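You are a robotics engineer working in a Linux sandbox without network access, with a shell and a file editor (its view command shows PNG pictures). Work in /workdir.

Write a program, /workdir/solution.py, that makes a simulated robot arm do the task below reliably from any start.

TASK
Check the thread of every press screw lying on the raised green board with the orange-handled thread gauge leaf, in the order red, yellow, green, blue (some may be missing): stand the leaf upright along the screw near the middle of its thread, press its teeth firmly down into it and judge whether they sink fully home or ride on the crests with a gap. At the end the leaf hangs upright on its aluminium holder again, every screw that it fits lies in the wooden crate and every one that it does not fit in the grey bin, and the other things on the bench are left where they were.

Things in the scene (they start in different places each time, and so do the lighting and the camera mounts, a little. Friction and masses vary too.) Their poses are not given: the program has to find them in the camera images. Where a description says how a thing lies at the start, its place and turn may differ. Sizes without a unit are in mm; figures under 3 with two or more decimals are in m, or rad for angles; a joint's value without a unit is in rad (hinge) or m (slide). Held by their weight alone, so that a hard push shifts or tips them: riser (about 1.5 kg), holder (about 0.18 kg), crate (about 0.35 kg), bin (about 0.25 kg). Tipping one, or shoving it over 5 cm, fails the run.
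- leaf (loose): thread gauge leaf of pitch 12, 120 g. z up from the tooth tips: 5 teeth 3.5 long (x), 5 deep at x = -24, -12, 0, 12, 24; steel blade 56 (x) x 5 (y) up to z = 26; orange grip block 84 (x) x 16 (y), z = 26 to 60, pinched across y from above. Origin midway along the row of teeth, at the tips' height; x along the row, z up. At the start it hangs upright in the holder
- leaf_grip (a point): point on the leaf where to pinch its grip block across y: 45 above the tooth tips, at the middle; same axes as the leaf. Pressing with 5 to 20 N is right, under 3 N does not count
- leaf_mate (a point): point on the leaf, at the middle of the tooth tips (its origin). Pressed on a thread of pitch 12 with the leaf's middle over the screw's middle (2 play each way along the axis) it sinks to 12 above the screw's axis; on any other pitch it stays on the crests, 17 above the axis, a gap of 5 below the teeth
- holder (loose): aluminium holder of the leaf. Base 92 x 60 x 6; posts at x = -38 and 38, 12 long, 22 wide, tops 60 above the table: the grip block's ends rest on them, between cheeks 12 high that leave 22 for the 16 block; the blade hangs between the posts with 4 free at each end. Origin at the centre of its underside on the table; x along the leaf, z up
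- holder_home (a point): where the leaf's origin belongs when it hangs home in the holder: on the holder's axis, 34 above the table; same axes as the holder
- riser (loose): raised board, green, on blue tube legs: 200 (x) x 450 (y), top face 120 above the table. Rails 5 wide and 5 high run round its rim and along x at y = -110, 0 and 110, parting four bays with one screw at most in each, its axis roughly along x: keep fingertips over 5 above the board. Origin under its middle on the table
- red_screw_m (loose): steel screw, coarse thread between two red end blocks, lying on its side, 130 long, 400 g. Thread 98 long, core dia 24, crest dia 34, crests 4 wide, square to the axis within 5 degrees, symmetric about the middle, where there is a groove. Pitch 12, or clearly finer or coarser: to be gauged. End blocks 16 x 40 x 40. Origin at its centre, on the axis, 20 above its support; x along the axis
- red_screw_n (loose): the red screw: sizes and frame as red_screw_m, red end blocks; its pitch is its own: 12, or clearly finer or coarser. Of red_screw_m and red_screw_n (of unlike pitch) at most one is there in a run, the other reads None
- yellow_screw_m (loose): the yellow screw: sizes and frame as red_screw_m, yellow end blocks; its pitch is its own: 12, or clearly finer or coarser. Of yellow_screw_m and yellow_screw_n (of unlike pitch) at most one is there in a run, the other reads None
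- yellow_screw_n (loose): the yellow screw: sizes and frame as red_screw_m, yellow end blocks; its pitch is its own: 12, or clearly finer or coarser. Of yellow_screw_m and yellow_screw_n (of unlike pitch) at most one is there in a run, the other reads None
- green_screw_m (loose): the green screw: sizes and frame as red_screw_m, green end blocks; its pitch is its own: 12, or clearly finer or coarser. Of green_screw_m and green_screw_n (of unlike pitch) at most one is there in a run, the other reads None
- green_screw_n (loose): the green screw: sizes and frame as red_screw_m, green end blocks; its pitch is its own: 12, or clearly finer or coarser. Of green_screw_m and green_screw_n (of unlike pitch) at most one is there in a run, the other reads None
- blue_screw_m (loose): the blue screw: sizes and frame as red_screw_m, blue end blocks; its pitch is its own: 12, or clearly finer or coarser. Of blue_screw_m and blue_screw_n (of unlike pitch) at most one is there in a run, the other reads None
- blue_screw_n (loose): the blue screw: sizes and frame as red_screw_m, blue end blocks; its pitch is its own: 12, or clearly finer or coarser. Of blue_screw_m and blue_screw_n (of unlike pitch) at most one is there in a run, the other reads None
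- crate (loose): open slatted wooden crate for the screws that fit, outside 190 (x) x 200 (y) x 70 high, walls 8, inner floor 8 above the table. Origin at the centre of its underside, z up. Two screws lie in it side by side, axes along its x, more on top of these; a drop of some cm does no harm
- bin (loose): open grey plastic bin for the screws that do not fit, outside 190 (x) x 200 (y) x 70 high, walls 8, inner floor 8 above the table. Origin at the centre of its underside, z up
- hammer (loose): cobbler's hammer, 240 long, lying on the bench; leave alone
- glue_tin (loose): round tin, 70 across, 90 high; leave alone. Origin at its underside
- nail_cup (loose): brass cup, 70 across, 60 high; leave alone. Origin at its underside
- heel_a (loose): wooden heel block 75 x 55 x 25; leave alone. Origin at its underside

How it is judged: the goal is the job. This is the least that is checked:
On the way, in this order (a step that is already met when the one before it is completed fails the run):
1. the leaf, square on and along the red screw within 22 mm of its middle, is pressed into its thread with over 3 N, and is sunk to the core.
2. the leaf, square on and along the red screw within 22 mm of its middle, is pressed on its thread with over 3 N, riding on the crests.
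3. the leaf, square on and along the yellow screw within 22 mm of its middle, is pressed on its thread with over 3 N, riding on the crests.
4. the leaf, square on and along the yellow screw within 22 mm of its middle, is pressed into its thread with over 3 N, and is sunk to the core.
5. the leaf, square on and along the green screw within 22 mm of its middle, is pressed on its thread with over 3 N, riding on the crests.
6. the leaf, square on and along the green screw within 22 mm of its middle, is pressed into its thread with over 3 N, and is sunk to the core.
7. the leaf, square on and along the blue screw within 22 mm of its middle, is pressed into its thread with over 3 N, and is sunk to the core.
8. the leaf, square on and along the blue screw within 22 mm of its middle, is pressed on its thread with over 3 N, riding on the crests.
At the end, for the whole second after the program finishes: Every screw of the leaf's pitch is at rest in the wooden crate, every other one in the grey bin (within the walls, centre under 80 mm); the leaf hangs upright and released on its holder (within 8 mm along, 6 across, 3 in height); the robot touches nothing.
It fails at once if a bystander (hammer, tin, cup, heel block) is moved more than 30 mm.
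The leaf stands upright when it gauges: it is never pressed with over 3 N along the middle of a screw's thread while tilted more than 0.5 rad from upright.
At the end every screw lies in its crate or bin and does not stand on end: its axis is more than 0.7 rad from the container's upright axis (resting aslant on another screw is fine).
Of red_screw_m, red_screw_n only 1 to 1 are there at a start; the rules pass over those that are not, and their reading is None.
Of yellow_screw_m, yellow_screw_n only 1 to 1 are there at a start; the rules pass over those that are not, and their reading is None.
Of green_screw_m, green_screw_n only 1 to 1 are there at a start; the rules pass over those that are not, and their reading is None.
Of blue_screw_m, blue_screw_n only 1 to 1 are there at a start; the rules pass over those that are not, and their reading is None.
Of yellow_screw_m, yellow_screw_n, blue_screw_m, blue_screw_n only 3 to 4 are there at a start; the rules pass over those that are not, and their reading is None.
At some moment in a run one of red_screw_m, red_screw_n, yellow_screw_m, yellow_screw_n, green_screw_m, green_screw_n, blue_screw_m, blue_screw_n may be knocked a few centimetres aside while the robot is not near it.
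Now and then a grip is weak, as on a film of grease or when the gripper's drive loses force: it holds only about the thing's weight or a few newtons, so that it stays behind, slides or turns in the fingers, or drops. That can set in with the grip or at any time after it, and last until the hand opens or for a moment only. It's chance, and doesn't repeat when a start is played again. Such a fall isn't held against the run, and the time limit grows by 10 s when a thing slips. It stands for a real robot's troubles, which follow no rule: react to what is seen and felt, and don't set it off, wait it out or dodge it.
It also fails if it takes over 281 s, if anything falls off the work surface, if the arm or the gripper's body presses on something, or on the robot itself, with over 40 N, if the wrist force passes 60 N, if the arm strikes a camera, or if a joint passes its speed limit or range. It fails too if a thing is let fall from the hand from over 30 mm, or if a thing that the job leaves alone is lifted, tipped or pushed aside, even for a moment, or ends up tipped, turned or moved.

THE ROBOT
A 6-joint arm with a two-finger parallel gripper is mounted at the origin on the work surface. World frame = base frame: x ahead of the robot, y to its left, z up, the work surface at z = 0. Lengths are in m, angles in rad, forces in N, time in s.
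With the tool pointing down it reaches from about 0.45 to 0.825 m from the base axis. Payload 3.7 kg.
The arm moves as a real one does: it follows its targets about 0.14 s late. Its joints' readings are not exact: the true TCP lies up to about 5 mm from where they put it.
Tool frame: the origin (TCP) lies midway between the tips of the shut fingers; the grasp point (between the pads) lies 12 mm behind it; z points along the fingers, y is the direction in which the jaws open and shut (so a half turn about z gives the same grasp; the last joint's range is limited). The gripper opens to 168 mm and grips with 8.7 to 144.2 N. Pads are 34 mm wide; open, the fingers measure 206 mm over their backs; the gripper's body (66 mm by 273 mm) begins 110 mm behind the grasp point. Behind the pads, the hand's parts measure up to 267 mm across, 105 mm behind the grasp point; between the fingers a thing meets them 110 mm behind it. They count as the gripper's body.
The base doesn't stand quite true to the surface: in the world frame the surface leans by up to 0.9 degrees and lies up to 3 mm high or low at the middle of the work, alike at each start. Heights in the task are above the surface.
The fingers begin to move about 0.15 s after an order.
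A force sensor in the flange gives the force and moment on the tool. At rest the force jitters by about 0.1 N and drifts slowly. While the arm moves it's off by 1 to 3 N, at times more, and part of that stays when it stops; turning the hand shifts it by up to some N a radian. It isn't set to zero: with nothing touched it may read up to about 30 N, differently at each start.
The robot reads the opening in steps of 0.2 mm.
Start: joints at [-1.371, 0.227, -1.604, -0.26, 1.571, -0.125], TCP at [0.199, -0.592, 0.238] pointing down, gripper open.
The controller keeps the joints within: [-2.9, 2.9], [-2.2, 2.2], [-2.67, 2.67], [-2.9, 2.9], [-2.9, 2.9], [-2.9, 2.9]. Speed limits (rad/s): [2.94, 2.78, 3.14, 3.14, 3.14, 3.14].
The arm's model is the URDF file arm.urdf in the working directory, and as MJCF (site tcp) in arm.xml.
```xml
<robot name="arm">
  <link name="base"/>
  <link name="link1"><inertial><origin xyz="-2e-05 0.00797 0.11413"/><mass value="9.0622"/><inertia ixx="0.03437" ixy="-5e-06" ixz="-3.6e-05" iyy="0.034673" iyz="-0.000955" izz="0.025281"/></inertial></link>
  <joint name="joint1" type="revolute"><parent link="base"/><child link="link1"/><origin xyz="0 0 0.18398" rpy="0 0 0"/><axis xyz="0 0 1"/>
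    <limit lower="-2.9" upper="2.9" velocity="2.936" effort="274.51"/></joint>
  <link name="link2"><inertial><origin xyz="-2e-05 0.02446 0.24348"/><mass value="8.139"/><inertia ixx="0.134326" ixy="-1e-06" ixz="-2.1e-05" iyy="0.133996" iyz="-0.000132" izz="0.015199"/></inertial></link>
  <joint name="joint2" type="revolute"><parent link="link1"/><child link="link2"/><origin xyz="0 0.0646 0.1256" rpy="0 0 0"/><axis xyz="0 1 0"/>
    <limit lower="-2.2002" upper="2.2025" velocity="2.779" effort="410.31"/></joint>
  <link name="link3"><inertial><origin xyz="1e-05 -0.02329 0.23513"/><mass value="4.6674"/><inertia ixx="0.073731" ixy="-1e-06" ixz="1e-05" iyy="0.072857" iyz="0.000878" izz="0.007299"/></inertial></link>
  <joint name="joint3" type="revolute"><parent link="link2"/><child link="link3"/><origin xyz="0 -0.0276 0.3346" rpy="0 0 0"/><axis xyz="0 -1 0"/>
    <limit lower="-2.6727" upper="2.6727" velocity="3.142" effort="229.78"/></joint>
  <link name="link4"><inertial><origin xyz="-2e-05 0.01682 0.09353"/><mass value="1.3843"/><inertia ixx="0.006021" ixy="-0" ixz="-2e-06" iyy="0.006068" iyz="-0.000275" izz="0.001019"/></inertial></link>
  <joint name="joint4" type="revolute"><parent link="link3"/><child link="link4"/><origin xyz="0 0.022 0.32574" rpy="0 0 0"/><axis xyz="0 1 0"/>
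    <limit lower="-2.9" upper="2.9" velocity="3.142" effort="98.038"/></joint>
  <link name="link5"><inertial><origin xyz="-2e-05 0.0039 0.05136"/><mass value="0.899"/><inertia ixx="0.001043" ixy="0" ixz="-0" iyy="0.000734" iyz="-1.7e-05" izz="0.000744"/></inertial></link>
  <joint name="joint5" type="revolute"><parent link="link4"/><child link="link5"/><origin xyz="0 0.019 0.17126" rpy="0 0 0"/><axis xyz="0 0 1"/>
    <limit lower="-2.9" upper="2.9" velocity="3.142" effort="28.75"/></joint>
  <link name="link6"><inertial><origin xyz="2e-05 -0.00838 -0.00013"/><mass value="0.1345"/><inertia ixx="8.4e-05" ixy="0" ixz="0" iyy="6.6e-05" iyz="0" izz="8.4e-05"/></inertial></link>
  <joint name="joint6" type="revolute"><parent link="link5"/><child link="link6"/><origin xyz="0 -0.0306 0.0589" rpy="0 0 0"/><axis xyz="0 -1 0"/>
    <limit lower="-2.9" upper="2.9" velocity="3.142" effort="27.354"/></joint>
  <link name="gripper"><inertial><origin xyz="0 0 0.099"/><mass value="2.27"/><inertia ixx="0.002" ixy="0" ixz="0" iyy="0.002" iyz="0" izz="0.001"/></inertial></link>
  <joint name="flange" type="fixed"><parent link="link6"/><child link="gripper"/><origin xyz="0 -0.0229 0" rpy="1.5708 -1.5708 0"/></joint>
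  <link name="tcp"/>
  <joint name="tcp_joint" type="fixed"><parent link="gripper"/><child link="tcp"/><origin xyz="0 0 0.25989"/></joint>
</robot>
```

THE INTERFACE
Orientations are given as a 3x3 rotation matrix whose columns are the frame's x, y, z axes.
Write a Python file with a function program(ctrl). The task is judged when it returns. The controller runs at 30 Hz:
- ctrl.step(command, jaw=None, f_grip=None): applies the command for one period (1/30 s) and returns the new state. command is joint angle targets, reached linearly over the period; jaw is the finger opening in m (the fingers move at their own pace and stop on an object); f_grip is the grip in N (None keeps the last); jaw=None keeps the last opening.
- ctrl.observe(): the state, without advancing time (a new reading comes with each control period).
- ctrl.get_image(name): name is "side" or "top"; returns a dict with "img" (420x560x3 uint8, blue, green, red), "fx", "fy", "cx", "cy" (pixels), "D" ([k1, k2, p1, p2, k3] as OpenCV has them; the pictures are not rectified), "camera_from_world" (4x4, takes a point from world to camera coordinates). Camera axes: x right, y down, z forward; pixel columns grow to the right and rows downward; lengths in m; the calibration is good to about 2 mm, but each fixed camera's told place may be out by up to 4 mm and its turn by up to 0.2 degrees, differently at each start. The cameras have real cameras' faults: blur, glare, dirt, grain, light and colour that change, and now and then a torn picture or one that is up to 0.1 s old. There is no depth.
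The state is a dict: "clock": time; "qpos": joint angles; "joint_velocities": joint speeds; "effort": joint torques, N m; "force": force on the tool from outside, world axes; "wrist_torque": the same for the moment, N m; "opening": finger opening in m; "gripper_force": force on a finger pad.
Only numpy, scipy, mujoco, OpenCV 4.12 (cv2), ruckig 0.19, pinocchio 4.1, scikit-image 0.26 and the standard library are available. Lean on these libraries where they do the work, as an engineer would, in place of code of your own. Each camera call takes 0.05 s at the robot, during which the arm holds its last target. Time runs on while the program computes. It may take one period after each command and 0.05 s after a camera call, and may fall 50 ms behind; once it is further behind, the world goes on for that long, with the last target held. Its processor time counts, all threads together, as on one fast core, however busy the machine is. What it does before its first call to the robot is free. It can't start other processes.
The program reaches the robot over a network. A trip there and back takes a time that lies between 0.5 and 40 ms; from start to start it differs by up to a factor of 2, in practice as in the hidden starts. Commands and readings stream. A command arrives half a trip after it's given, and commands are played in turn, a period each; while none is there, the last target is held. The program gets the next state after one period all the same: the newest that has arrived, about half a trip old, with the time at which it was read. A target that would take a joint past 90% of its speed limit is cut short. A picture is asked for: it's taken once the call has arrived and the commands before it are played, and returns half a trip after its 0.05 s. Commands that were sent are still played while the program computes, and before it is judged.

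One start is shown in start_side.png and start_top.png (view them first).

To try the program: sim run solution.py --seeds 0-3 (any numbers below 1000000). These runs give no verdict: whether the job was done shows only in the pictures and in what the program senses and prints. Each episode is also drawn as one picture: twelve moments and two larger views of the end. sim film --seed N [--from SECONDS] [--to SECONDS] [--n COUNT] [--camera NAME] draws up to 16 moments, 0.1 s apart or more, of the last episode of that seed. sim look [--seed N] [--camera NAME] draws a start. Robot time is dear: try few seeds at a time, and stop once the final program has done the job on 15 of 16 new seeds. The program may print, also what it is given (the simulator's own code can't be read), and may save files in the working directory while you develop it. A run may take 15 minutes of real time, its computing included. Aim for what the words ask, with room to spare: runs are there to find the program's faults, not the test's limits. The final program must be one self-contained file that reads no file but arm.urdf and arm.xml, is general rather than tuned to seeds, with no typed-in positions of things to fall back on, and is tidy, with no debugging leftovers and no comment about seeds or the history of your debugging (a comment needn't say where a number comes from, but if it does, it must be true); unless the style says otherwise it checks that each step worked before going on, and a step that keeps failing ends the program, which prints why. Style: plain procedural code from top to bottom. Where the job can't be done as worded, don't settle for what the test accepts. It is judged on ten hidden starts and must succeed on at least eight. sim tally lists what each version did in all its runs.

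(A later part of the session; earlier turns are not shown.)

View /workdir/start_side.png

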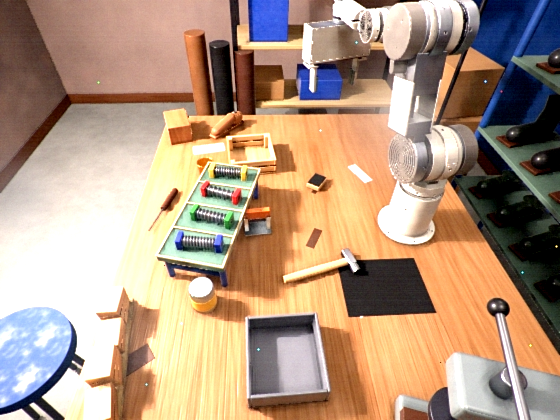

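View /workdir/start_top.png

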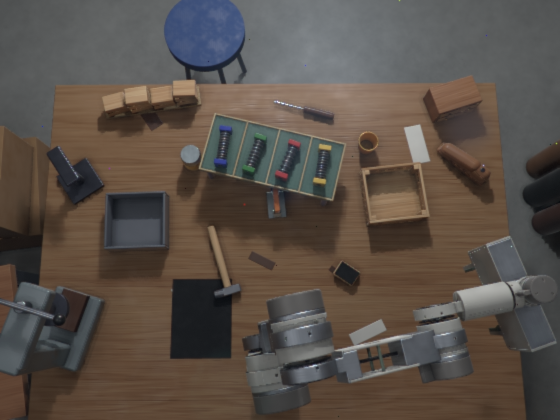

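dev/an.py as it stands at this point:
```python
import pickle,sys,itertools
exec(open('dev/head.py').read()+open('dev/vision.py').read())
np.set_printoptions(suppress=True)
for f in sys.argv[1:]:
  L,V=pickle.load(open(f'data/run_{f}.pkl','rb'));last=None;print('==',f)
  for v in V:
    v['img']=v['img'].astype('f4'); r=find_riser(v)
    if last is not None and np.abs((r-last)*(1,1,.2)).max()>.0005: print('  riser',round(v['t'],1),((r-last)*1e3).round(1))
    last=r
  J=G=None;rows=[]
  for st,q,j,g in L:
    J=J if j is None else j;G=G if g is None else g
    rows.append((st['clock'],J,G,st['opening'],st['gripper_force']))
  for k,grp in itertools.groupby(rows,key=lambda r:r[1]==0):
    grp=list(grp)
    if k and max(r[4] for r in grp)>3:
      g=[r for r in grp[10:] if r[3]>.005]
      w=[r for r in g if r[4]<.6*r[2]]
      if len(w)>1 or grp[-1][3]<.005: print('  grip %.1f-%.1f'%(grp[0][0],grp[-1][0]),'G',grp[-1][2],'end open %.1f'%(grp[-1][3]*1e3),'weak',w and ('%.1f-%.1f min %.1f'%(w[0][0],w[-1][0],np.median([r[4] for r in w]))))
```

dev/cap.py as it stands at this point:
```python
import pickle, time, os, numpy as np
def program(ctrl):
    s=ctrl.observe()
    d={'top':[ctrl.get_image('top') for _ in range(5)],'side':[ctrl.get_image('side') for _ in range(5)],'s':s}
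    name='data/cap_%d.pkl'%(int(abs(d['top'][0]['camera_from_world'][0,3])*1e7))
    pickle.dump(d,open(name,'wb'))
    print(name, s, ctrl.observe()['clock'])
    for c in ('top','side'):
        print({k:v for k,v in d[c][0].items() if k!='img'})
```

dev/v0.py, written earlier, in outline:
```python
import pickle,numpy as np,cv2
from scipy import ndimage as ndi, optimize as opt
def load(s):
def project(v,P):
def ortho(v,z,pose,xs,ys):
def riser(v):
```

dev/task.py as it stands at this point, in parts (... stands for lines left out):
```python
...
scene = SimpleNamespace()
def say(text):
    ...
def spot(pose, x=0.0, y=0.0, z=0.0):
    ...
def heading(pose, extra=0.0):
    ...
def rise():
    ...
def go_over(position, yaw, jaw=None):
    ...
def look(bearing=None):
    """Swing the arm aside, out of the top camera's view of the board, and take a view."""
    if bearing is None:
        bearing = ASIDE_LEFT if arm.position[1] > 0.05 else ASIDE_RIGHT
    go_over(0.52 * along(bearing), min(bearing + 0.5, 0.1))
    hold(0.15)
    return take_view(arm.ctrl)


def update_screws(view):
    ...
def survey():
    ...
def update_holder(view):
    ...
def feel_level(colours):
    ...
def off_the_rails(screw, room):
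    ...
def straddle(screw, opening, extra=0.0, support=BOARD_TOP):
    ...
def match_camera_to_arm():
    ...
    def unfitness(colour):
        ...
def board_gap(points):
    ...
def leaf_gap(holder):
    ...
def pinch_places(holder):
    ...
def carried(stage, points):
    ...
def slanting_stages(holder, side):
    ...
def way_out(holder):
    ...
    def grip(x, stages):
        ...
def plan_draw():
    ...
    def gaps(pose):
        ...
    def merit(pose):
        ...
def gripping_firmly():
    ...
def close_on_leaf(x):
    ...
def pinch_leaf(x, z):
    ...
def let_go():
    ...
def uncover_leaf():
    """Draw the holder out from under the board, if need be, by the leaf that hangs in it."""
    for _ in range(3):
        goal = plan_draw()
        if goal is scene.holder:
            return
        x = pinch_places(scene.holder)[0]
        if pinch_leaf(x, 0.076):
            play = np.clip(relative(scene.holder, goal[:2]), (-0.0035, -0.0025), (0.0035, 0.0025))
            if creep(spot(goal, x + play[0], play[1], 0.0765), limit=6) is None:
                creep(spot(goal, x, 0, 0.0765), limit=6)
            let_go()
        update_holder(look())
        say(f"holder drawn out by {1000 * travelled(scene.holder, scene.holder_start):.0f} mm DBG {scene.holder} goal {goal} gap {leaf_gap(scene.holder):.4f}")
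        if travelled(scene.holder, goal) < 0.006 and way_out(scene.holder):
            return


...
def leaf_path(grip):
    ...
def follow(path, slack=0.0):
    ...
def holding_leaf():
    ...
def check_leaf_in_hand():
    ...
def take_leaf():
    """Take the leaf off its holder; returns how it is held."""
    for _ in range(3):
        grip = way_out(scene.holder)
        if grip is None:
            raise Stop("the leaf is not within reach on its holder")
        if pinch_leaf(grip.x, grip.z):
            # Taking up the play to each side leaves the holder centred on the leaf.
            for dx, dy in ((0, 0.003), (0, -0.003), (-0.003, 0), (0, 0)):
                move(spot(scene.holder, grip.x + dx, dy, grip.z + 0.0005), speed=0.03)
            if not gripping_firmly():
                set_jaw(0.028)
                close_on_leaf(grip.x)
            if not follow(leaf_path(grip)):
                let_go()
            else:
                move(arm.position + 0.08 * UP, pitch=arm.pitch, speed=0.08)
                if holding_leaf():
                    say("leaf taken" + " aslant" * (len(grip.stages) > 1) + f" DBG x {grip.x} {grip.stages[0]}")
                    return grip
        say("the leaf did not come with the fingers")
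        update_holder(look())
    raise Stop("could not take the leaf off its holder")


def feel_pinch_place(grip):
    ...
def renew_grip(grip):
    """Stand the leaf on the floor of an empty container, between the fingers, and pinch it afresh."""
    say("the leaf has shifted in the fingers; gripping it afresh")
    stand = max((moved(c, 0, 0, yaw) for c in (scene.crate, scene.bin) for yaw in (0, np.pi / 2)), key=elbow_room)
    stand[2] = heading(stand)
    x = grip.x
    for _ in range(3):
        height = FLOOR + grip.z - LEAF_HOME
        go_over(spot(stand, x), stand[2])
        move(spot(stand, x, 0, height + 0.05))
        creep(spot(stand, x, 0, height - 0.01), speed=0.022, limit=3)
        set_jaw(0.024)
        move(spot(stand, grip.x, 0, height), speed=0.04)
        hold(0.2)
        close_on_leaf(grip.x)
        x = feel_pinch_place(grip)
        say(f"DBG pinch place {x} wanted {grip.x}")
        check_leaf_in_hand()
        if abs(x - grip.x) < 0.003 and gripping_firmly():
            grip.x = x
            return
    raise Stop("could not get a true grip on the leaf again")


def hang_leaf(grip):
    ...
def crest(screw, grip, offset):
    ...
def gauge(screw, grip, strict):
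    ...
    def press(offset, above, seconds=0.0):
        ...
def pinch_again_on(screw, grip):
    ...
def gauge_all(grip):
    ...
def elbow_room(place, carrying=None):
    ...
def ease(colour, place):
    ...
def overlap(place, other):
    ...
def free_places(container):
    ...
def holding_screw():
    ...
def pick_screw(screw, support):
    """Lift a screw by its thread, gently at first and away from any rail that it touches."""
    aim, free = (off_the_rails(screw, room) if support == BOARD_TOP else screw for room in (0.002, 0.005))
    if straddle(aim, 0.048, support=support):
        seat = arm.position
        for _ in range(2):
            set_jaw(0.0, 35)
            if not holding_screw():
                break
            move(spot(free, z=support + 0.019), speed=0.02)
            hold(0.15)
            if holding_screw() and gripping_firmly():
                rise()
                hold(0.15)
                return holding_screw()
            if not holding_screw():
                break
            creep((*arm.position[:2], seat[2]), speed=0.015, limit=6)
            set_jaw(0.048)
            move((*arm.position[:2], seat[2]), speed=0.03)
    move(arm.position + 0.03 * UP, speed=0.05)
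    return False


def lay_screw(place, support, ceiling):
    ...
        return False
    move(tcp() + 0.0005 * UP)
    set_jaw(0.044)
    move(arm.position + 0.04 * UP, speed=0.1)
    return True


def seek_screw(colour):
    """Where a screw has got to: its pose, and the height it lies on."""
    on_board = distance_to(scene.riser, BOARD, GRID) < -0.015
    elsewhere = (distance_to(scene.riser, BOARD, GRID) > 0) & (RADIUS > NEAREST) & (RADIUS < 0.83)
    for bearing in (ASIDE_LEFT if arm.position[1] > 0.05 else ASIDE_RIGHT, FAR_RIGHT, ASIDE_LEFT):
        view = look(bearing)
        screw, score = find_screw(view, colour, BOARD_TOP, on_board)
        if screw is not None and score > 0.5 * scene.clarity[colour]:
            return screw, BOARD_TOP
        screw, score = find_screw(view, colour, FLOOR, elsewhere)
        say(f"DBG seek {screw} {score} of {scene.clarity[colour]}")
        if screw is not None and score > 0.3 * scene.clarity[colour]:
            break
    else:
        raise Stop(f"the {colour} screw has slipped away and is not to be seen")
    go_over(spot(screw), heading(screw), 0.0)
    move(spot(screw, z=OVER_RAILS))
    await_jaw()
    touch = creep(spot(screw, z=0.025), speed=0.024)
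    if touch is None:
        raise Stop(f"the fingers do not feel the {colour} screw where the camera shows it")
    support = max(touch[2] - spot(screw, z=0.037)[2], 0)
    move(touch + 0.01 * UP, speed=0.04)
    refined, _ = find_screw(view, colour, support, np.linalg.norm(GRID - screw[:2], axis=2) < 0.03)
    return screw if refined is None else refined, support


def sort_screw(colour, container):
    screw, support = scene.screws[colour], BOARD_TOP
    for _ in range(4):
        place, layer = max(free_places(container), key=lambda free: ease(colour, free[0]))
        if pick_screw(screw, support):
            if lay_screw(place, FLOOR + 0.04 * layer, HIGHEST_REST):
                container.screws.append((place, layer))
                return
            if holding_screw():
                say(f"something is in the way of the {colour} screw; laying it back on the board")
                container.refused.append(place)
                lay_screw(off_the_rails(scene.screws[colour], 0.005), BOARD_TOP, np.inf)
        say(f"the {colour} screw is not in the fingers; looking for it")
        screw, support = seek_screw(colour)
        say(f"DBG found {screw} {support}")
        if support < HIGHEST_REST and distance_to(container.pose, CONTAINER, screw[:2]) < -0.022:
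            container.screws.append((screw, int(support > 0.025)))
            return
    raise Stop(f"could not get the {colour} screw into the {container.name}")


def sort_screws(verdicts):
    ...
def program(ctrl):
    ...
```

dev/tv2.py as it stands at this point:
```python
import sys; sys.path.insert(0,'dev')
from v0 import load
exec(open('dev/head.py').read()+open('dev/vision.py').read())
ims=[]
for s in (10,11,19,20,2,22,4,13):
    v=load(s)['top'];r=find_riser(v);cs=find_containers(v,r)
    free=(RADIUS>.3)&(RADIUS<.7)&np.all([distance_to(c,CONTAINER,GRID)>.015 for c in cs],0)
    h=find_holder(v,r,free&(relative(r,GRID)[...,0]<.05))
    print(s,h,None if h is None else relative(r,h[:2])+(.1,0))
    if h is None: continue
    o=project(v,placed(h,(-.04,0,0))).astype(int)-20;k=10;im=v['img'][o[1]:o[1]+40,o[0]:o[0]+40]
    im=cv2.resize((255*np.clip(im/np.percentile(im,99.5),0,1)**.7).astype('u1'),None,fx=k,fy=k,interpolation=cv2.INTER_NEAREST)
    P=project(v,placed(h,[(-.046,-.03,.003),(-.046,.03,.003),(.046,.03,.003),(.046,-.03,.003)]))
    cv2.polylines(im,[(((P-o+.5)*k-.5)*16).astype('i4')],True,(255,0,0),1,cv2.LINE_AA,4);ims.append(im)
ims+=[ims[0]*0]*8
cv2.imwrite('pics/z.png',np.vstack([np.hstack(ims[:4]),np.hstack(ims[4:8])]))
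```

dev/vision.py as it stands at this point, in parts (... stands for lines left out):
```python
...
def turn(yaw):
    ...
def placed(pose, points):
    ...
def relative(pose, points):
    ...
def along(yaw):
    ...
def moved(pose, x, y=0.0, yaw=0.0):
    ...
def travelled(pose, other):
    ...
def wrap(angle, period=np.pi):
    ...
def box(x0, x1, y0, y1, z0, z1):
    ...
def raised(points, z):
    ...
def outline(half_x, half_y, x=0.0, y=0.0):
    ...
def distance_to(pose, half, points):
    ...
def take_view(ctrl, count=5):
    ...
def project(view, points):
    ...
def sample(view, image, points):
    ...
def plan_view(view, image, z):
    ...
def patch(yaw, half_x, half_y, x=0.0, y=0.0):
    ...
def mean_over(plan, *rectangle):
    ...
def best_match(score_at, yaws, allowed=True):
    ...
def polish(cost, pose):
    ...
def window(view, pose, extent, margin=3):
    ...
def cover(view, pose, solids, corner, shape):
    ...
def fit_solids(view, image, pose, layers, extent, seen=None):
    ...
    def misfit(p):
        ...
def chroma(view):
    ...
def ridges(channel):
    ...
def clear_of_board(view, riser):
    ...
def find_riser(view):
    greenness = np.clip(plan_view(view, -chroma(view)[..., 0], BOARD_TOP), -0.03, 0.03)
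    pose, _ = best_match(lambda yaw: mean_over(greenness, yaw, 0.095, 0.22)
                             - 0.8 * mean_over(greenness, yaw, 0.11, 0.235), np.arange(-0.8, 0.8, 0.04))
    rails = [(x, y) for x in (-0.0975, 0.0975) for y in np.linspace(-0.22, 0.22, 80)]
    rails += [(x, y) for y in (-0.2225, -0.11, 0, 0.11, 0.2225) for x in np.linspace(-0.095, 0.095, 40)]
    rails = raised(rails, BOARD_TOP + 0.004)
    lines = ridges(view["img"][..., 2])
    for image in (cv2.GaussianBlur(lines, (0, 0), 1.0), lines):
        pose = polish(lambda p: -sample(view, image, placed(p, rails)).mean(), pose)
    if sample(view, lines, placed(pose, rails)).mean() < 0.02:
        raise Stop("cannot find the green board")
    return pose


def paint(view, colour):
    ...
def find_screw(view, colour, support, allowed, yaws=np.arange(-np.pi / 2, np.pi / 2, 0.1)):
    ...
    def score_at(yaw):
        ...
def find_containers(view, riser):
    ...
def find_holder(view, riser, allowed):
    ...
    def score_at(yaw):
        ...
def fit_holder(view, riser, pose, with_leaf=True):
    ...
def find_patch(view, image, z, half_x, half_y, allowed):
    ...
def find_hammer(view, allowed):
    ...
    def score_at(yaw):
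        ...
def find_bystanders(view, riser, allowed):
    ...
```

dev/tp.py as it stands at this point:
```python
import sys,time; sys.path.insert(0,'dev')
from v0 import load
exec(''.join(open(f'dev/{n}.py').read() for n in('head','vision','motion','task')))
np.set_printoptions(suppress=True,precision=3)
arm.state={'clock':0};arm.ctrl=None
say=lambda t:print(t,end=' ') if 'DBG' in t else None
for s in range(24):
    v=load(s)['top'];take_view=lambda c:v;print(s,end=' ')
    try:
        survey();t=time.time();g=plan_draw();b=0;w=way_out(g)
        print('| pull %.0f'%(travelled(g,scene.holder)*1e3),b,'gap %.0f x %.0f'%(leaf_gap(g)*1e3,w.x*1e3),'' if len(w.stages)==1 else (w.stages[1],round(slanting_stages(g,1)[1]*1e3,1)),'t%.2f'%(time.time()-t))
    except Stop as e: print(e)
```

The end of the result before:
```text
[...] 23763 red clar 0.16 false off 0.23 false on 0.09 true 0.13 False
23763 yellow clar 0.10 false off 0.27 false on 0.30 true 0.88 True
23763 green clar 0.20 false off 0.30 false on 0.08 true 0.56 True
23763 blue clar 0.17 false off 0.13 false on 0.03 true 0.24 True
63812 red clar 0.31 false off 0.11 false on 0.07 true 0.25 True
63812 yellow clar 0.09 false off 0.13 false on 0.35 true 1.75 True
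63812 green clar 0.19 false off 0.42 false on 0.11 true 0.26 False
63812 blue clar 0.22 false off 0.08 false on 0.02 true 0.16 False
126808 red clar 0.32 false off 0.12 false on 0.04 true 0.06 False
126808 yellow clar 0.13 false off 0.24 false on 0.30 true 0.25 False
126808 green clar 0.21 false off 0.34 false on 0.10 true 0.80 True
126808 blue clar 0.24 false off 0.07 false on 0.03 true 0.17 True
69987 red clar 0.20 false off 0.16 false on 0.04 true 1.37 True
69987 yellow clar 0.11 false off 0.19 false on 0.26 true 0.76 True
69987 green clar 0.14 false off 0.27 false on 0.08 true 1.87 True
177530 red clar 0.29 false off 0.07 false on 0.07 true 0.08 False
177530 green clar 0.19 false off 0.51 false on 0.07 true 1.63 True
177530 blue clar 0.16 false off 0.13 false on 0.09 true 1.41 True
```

```bash
cd /workdir; python - <<'E'
s=open('dev/task.py').read()
a=s.index('def seek_screw');b=s.index('    go_over(spot(screw), heading(screw), 0.0)')
s=s[:a]+'''def seek_screw(colour, start, place):
    """Where a screw has got to on its way from `start` to `place`: its pose, and the height it lies on."""
    near = np.min([np.linalg.norm(GRID - point, axis=2) for point in np.linspace(start[:2], place[:2], 8)], axis=0) < 0.25
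    on_board = distance_to(scene.riser, BOARD, GRID) < -0.015
    elsewhere = near & (distance_to(scene.riser, BOARD, GRID) > 0) & (RADIUS > NEAREST) & (RADIUS < 0.83)
    sightings = []
    for bearing in (ASIDE_RIGHT, ASIDE_LEFT)[::1 if place[1] > 0 else -1]:
        view = look(bearing)
        sightings += [(*find_screw(view, colour, z, allowed), z, view) for z, allowed in ((BOARD_TOP, on_board), (FLOOR, elsewhere))]
        screw, score, support, view = max(sightings, key=lambda sighting: sighting[1])
        say(f"DBG seek {screw} {score} of {scene.clarity[colour]}")
        if score > 0.55 * scene.clarity[colour]:
            break
    if screw is None or score < 0.35 * scene.clarity[colour]:
        raise Stop(f"the {colour} screw has slipped away and is not to be seen")
    if support == BOARD_TOP:
        return screw, support
'''+s[b:]
s=s.replace("seek_screw(colour)\n","seek_screw(colour, screw, place)\n")
open('dev/task.py','w').write(s)
E
sed -i 's/ASIDE_LEFT, ASIDE_RIGHT, FAR_RIGHT = .*/ASIDE_LEFT, ASIDE_RIGHT = 0.85, -0.95/' dev/head.py
(cat dev/{head,vision,motion,task}.py; echo "DROPS={1:.02,3:.6};SLIDES={}"; cat dev/{fault,log}.py) > dev/y.py; sim run dev/y.py --seeds 8,12 | grep -v "DBG load\|DBG {\|teeth"
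(cat dev/{head,vision,motion,task}.py; echo "DROPS={1:.9};SLIDES={}"; cat dev/{fault,log}.py) > dev/y.py; sim run dev/y.py --seeds 15 | grep -v "DBG load"; sim tally | tail -3
```

```text
seed 8: ran (226.03 s, 11.72 s of it while the program computed)
  peaks (forces smoothed over 0.04 s; joint_speed as a share of its limit): {'wrist_N': 38.47, 'joint_speed': 0.57}
  printed:
       0.0 s  screws on the board: red, green, blue
       0.0 s  DBG holder [0.473 0.03  0.003] in riser [-0.058 -0.024] rho -0.06
      13.5 s  DBG level [-6.468 -7.271  0.608]
      27.4 s  DBG blue shifted [ 4.514 30.486] -0.044925960869785946 [ -8.917 -24.364]
      42.0 s  DBG red shifted [ 3.012 -4.353] 0.0021690798197913086 [-7.29  49.017]
      42.0 s  camera and arm differ by [-2.6  4.6] mm
      47.0 s  DBG level [-6.439 -7.234  0.584]
      56.9 s  leaf taken DBG x 0.0 (array([0.038, 0.   , 0.09 ]), 0.0, 0.0)
      67.9 s  the leaf has shifted in the fingers; gripping it afresh
      83.9 s  DBG pinch place -0.00421331115965261 wanted 0.0
      99.2 s  DBG pinch place -0.0012741696023126485 wanted 0.0
     152.4 s  DBG seat [ 1.548 -0.215  0.07 ]
     156.4 s  leaf hung on its holder
    FAULT drop [0.625 0.225 0.24 ]
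     165.4 s  the green screw is not in the fingers; looking for it
     168.6 s  DBG seek [ 0.617  0.214 -0.067] 0.20449915528297424 of 0.20420242846012115
     168.6 s  DBG found [ 0.617  0.214 -0.067] 0.12
     182.2 s  DBG put [ 0.693  0.584 18.475]
     183.2 s  the green screw is in the crate
    FAULT drop [ 0.526 -0.197  0.24 ]
     193.1 s  the red screw is not in the fingers; looking for it
     196.0 s  DBG seek [ 0.367 -0.386 -0.295] 0.35627707839012146 of 0.3124629855155945
     205.6 s  DBG found [ 0.367 -0.386 -0.293] 0.0062266284833311855
     205.6 s  the red screw is in the bin
     220.5 s  DBG put [ 0.849 -0.805 18.671]
     221.5 s  the blue screw is in the bin
     223.5 s  done
    WEAK (54.6, 12) (55.4, 8) 25
    log data/run_125304.pkl {'red': 15.9, 'green': 12.0, 'blue': 9.0}
seed 12: ran (209.89 s, 10.97 s of it while the program computed)
  peaks (forces smoothed over 0.04 s; joint_speed as a share of its limit): {'wrist_N': 20.97, 'joint_speed': 0.57}
  printed:
       0.0 s  screws on the board: red, yellow, green
       0.0 s  DBG holder [0.421 0.13  0.066] in riser [-0.175  0.099] rho -0.14
      13.2 s  DBG level [-6.515 -6.758  0.586]
      27.1 s  DBG red shifted [30.951  9.733] -0.02026973839377122 [ 30.973 174.968]
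      42.4 s  camera and arm differ by [-2.2  1. ] mm
      48.2 s  DBG level [-6.452 -6.845  0.535]
      57.6 s  leaf taken DBG x 0.0 (array([0.038, 0.   , 0.09 ]), 0.0, 0.0)
     113.2 s  DBG seat [ 1.175  0.178 -0.326]
     116.7 s  leaf hung on its holder
    FAULT drop [0.722 0.194 0.24 ]
     124.7 s  the red screw is not in the fingers; looking for it
     127.9 s  DBG seek [ 0.696  0.142 -1.196] 0.3081077039241791 of 0.3630164861679077
     127.9 s  DBG found [ 0.696  0.142 -1.196] 0.12
     141.6 s  DBG put [ 0.65   0.434 17.05 ]
     142.6 s  the red screw is in the bin
    FAULT drop [0.645 0.208 0.24 ]
     157.0 s  DBG put None
     157.0 s  the yellow screw is not in the fingers; looking for it
     161.0 s  DBG seek [0.596 0.334 0.547] 0.08067513257265091 of 0.1489923894405365
     165.4 s  DBG seek [0.596 0.334 0.547] 0.08067513257265091 of 0.1489923894405365
     173.5 s  DBG found [0.598 0.335 0.549] 0
     189.3 s  DBG put [ 0.775  0.491 18.42 ]
     190.3 s  the yellow screw is in the bin
     203.8 s  DBG put [ 0.457  0.273 56.981]
     204.8 s  the green screw is in the bin
     207.4 s  done
    log data/run_182923.pkl {'red': 16.0, 'yellow': 9.0, 'green': 16.1}
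seed 8 drawn, picture: /workdir/pics/film_60_8.png
seed 12 drawn, picture: /workdir/pics/film_60_12.png
2 run
seed 15: ran (190.52 s, 10.75 s of it while the program computed)
  peaks (forces smoothed over 0.04 s; joint_speed as a share of its limit): {'wrist_N': 20.32, 'joint_speed': 0.58}
  printed:
       0.0 s  screws on the board: red, green, blue
       0.0 s  DBG holder [ 0.515 -0.058 -0.06 ] in riser [-0.047 -0.096] rho 0.25
      12.9 s  DBG level [-6.476 -6.687  0.561]
      27.0 s  camera and arm differ by [ 0.1 -0.4] mm
      27.0 s  DBG level [-6.476 -6.687  0.561]
      38.5 s  holder drawn out by 2 mm DBG [ 0.513 -0.059 -0.062] goal [ 0.511 -0.058 -0.06 ] gap 0.0069
      48.4 s  leaf taken DBG x 0.0 (array([0.038, 0.   , 0.09 ]), 0.0, 0.0)
      50.5 s  DBG blue shifted [ 25.477 -33.89 ] -0.03059801427315556 [ 28.112 -80.633]
      63.0 s  DBG {0.0: -0.77, 4.8: -0.86, -4.8: -0.97, 2.4: -0.89, -2.4: -0.94} [-0.117]
      65.1 s  red: the teeth ride on the crests
      78.2 s  DBG {0.0: -0.79, 4.8: -0.86, -4.8: -0.99, 2.4: -0.91, -2.4: -0.97} [-0.085]
      80.2 s  green: the teeth ride on the crests
      92.7 s  DBG {0.0: -0.73, 4.8: -0.76, -4.8: -0.8, 2.4: -0.72, -2.4: -0.85} [-0.09]
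      95.1 s  blue: the teeth ride on the crests
     104.3 s  DBG seat [ 0.903 -0.284 -0.364]
     108.1 s  leaf hung on its holder
    FAULT drop [ 0.571 -0.322  0.24 ]
     119.9 s  DBG put None
     119.9 s  the red screw is not in the fingers; looking for it
     123.5 s  DBG seek [ 0.559 -0.43   0.201] 0.17446297407150269 of 0.275346577167511
     132.7 s  DBG found [ 0.56  -0.431  0.203] 0.006613846888176712
     138.5 s  the red screw is not in the fingers; looking for it
     142.1 s  DBG seek [ 0.56  -0.431  0.202] 0.1682782620191574 of 0.275346577167511
     151.2 s  DBG found [ 0.56  -0.431  0.2  ] 0.006606601983005382
     157.0 s  the red screw is not in the fingers; looking for it
     160.6 s  DBG seek [ 0.561 -0.431  0.203] 0.17954511940479279 of 0.275346577167511
     169.7 s  DBG found [ 0.561 -0.431  0.205] 0.006565553109266112
     175.5 s  the red screw is not in the fingers; looking for it
     179.1 s  DBG seek [ 0.561 -0.431  0.211] 0.17554181814193726 of 0.275346577167511
     188.2 s  DBG found [ 0.561 -0.431  0.213] 0.006537481201884125
     188.2 s  stopped: could not get the red screw into the bin
    log data/run_22974.pkl {'red': 15.9, 'green': 16.0, 'blue': 9.0}
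seed 15 drawn, picture: /workdir/pics/film_61_15.png
1 run
version 19, dev/y.py: 2 runs, on seeds 8,12; peak wrist force 38 N, highest fall 166 mm, largest shift of a thing to be left alone 4 mm
version 20, dev/y.py: 1 runs, on seeds 15; peak wrist force 20 N, highest fall 166 mm, largest shift of a thing to be left alone 1 mm
The program as it stands hasn't run.
```

```bash
cd /workdir; sed -i 's/screw\[:2\]) < -0.022/screw[:2]) < -0.005/' dev/task.py; python dev/an.py 125304 182923 22974 | grep "==\|riser"; python - <<'E'
import pickle,numpy as np
L,V=pickle.load(open('data/run_125304.pkl','rb'))
F=np.linalg.norm(np.array([l[0]['force'] for l in L])-L[0][0]['force'],axis=1)
print([(round(L[i][0]['clock'],1),round(F[i])) for i in np.where(F>24)[0]][::3])
E
```

```text
== 125304
  riser 27.7 [0.  0.6 0.1]
== 182923
  riser 27.4 [ 1.7  0.1 -9.2]
  riser 128.2 [0.1 0.6 0.2]
== 22974
  riser 38.8 [ 0.7 -0.2  0.8]
[(75.0, 27), (75.1, 37), (75.2, 25), (75.3, 25), (90.0, 33), (90.1, 32), (90.2, 28), (205.1, 25), (205.2, 40), (205.2, 32), (205.3, 28)]
```

```bash
cd /workdir; python - <<'E'
s=open('dev/vision.py').read()
s=s.replace('''    rails = [(x, y) for x in (-0.0975''','''    return fit_riser(view, pose)


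def fit_riser(view, pose):
    """Polish the board's pose on its bright rails."""
    rails = [(x, y) for x in (-0.0975''')
open('dev/vision.py','w').write(s)
s=open('dev/task.py').read()
s=s.replace('''    hold(0.15)
    return take_view(arm.ctrl)''','''    hold(0.15)
    view = take_view(arm.ctrl)
    scene.riser = fit_riser(view, scene.riser)
    return view''')
s=s.replace('''    for _ in range(3):
        height = FLOOR + grip.z - LEAF_HOME
''','''    height = FLOOR + grip.z - LEAF_HOME
    for hanging_lower in (0.04, 0.008, 0.008):
''').replace("height + 0.05))","height + hanging_lower))").replace("height - 0.01), speed=0.022, limit=3)","height - 0.01), speed=0.016, limit=3)")
s=s.replace("spot(screw, z=0.025), speed=0.024)","spot(screw, z=0.025), speed=0.02, limit=3)").replace("straddle(aim, 0.048","straddle(aim, 0.046").replace("            set_jaw(0.048)","            set_jaw(0.046)")
open('dev/task.py','w').write(s)
E
sim run dev/cap.py --seeds 200-259 > dev/cap.log; python - <<'E'
import re,os
t=open('dev/cap.log').read()
for s,f in re.findall(r'seed (\d+):.*?(data/cap_\d+.pkl)',t,re.S): os.rename(f,'data/s%s.pkl'%s)
E
cat > dev/tp.py <<'E'
import sys,time; sys.path.insert(0,'dev')
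from v0 import load
exec(''.join(open(f'dev/{n}.py').read() for n in('head','vision','motion','task')))
np.set_printoptions(suppress=True,precision=3)
arm.state={'clock':0};arm.ctrl=None
say=lambda t:None
ims=[]
def draw(im,v,pose,hx,hy,z,col,o):
    P=project(v,placed(pose,[(-hx,-hy,z),(-hx,hy,z),(hx,hy,z),(hx,-hy,z)]))
    cv2.polylines(im,[((P-o)*16).astype('i4')],True,col,1,cv2.LINE_AA,4)
for s in range(200,260):
    v=load(s)['top'];take_view=lambda c:v;print(s,end=' ');scene.holder=None;scene.obstacles=[]
    try:
        survey();print(np.array(list(scene.clarity.values())),'d',(-(relative(scene.riser,scene.holder[:2])+(.1,0))*1e3).round(),end=' ');g=plan_draw();w=way_out(g)
        print('| pull %.0f'%(travelled(g,scene.holder)*1e3),'gap %.0f x %.0f'%(leaf_gap(g)*1e3,w.x*1e3),'' if len(w.stages)==1 else 'ASLANT %.1f'%(slanting_stages(g,1)[1]*1e3))
    except Stop as e: print(np.array(list(scene.clarity.values())),'STOP',str(e)[:30])
    o=(85,105);im=v['img'][105:305,85:475];im=(255*np.clip(im/np.percentile(im,99.5),0,1)**.8).astype('u1').copy()
    draw(im,v,scene.crate,.095,.1,.07,(0,255,0),o);draw(im,v,scene.bin,.095,.1,.07,(255,0,255),o)
    for p in scene.screws.values(): draw(im,v,p,.065,.02,.16,(255,255,255),o)
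    if scene.holder is not None: draw(im,v,scene.holder,.046,.03,0,(255,0,0),o)
    for p,h in scene.obstacles[:2]: draw(im,v,p,*h,.02,(0,255,255),o)
    cv2.putText(im,str(s),(3,15),0,.6,(0,255,255),2);ims.append(im)
for j in range(2): cv2.imwrite(f'pics/z{j}.png',np.vstack([np.hstack(ims[j*30+i*5:j*30+i*5+5]) for i in range(6)]))
E
python dev/tp.py
```

View /workdir/pics/z0.png

View /workdir/pics/z1.png

```text
200 [0.296 0.019 0.178 0.184] d [189. -67.] | pull 0 gap 146 x 0 
201 [0.304 0.008 0.227 0.177] d [172. -61.] | pull 0 gap 129 x 0 
202 [0.361 0.015 0.217 0.245] d [ 66. 288.] | pull 0 gap 61 x 0 
203 [0.318 0.099 0.246 0.216] d [30. 34.] | pull 22 gap 9 x 0 
204 [0.11  0.142 0.102 0.207] d [-5. 16.] | pull 42 gap -6 x -1 ASLANT 2.7
205 [0.292 0.139 0.206 0.019] d [ 49. -68.] | pull 0 gap 6 x 0 
206 [0.206 0.111 0.249 0.173] d [70.  3.] | pull 0 gap 28 x 0 
207 [0.317 0.157 0.245 0.254] d [  69. -259.] | pull 0 gap 35 x 0 
208 [0.243 0.13  0.157 0.199] d [ 7. 64.] | pull 42 gap 9 x 0 
209 [0.333 0.095 0.221 0.264] d [130.  -8.] | pull 0 gap 87 x 0 
210 [0.235 0.099 0.215 0.186] d [ 112. -146.] | pull 0 gap 70 x 0 
211 [0.121 0.095 0.165 0.064] d [ 2. 13.] | pull 18 gap -22 x -20 ASLANT 0.9
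212 [0.345 0.128 0.236 0.223] d [137. -76.] | pull 0 gap 95 x 0 
213 [0.26  0.006 0.194 0.146] d [ 37. 100.] | pull 14 gap 9 x 0 
214 [0.319 0.149 0.206 0.262] d [ 95. 152.] | pull 0 gap 52 x 0 
215 [0.319 0.006 0.249 0.199] STOP the leaf is not to be seen: it
216 [0.348 0.155 0.24  0.233] d [142. 192.] | pull 0 gap 99 x 0 
217 [0.28  0.093 0.171 0.182] d [  59. -104.] | pull 0 gap 17 x 0 
218 [0.209 0.129 0.101 0.129] d [ 132. -247.] [0.209 0.129 0.101 0.129] STOP the leaf stands too far under 
219 [0.327 0.137 0.21  0.18 ] d [33. 62.] | pull 18 gap 9 x 0 
220 [0.308 0.099 0.23  0.242] d [128. 228.] | pull 0 gap 86 x 0 
221 [0.37  0.169 0.238 0.27 ] d [93. 44.] | pull 0 gap 50 x 0 
222 [0.333 0.134 0.221 0.222] d [-35.  59.] [0.333 0.134 0.221 0.222] STOP the leaf stands too far under 
223 [0.268 0.099 0.278 0.178] d [61. 59.] | pull 0 gap 18 x 0 
224 [0.317 0.177 0.196 0.252] d [99.  3.] | pull 0 gap 56 x 0 
225 [0.338 0.114 0.221 0.247] d [  30. -107.] | pull 22 gap 9 x 0 
226 [0.311 0.102 0.219 0.233] d [115. -49.] | pull 0 gap 73 x 0 
227 [0.354 0.137 0.212 0.222] d [-14.   5.] | pull 42 gap -14 x -11 ASLANT 1.7
228 [0.175 0.078 0.086 0.141] STOP the leaf is not to be seen: it
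229 [0.299 0.135 0.256 0.245] d [-0. 72.] | pull 42 gap -0 x 0 ASLANT 3.3
230 [0.325 0.168 0.228 0.238] STOP the leaf is not to be seen: it
231 [0.29  0.141 0.228 0.206] d [ 68. -78.] | pull 0 gap 27 x 0 
232 [0.299 0.194 0.22  0.238] d [ 91. -90.] | pull 0 gap 48 x 0 
233 [0.267 0.18  0.233 0.203] d [ 6. 27.] | pull 42 gap 5 x 0 
234 [0.286 0.148 0.266 0.011] d [ 171. -239.] | pull 0 gap 130 x 0 
235 [0.304 0.155 0.246 0.258] STOP the leaf is not to be seen: it
236 [0.311 0.118 0.174 0.181] d [ 82. -58.] | pull 0 gap 39 x 0 
237 [0.321 0.164 0.206 0.25 ] d [  5. -15.] | pull 42 gap 5 x 0 
238 [0.157 0.077 0.173 0.15 ] d [-28.   6.] | pull 46 gap -24 x -21 ASLANT 0.7
239 [0.189 0.021 0.152 0.011] d [40. 34.] | pull 12 gap 10 x 0 
240 [0.294 0.094 0.202 0.214] d [ 46. -72.] | pull 4 gap 8 x 0 
241 [0.291 0.143 0.153 0.233] d [  7. -28.] | pull 42 gap 5 x 0 
242 [0.317 0.004 0.225 0.24 ] STOP the leaf is not to be seen: it
243 [0.27  0.106 0.228 0.221] d [-2. -1.] [0.27  0.106 0.228 0.221] STOP the leaf stands too far under 
244 [0.301 0.008 0.19  0.156] d [  67. -106.] | pull 0 gap 24 x 0 
245 [0.292 0.092 0.222 0.135] STOP the leaf is not to be seen: it
246 [0.323 0.101 0.24  0.249] d [ 81. -21.] | pull 0 gap 39 x 0 
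247 [0.225 0.127 0.131 0.241] d [14. 24.] | pull 40 gap 8 x 0 
248 [0.132 0.111 0.135 0.011] d [55.  8.] | pull 0 gap 13 x 0 
249 [0.261 0.142 0.128 0.11 ] d [ 13. 140.] | pull 32 gap 2 x 0 ASLANT 3.6
250 [0.283 0.086 0.148 0.23 ] d [  23. -138.] | pull 20 gap 1 x 0 ASLANT 3.5
251 [0.156 0.134 0.174 0.111] d [-11. 128.] | pull 42 gap -11 x -12 ASLANT 2.1
252 [0.358 0.094 0.233 0.224] d [-12. -57.] [0.358 0.094 0.233 0.224] STOP the leaf stands too far under 
253 [0.343 0.142 0.259 0.269] d [-15.  45.] [0.343 0.142 0.259 0.269] STOP the leaf stands too far under 
254 [0.308 0.099 0.191 0.255] d [17. 45.] | pull 36 gap 9 x 0 
255 [0.262 0.121 0.223 0.147] d [  19. -113.] | pull 32 gap 8 x 0 
256 [0.26  0.145 0.183 0.015] STOP the leaf is not to be seen: it
257 [0.324 0.111 0.227 0.254] d [ 75. 161.] | pull 0 gap 33 x 0 
258 [0.309 0.1   0.239 0.233] d [44. 91.] | pull 0 gap 6 x 0 
259 [0.338 0.152 0.231 0.014] d [68. 66.] | pull 0 gap 25 x 0
```

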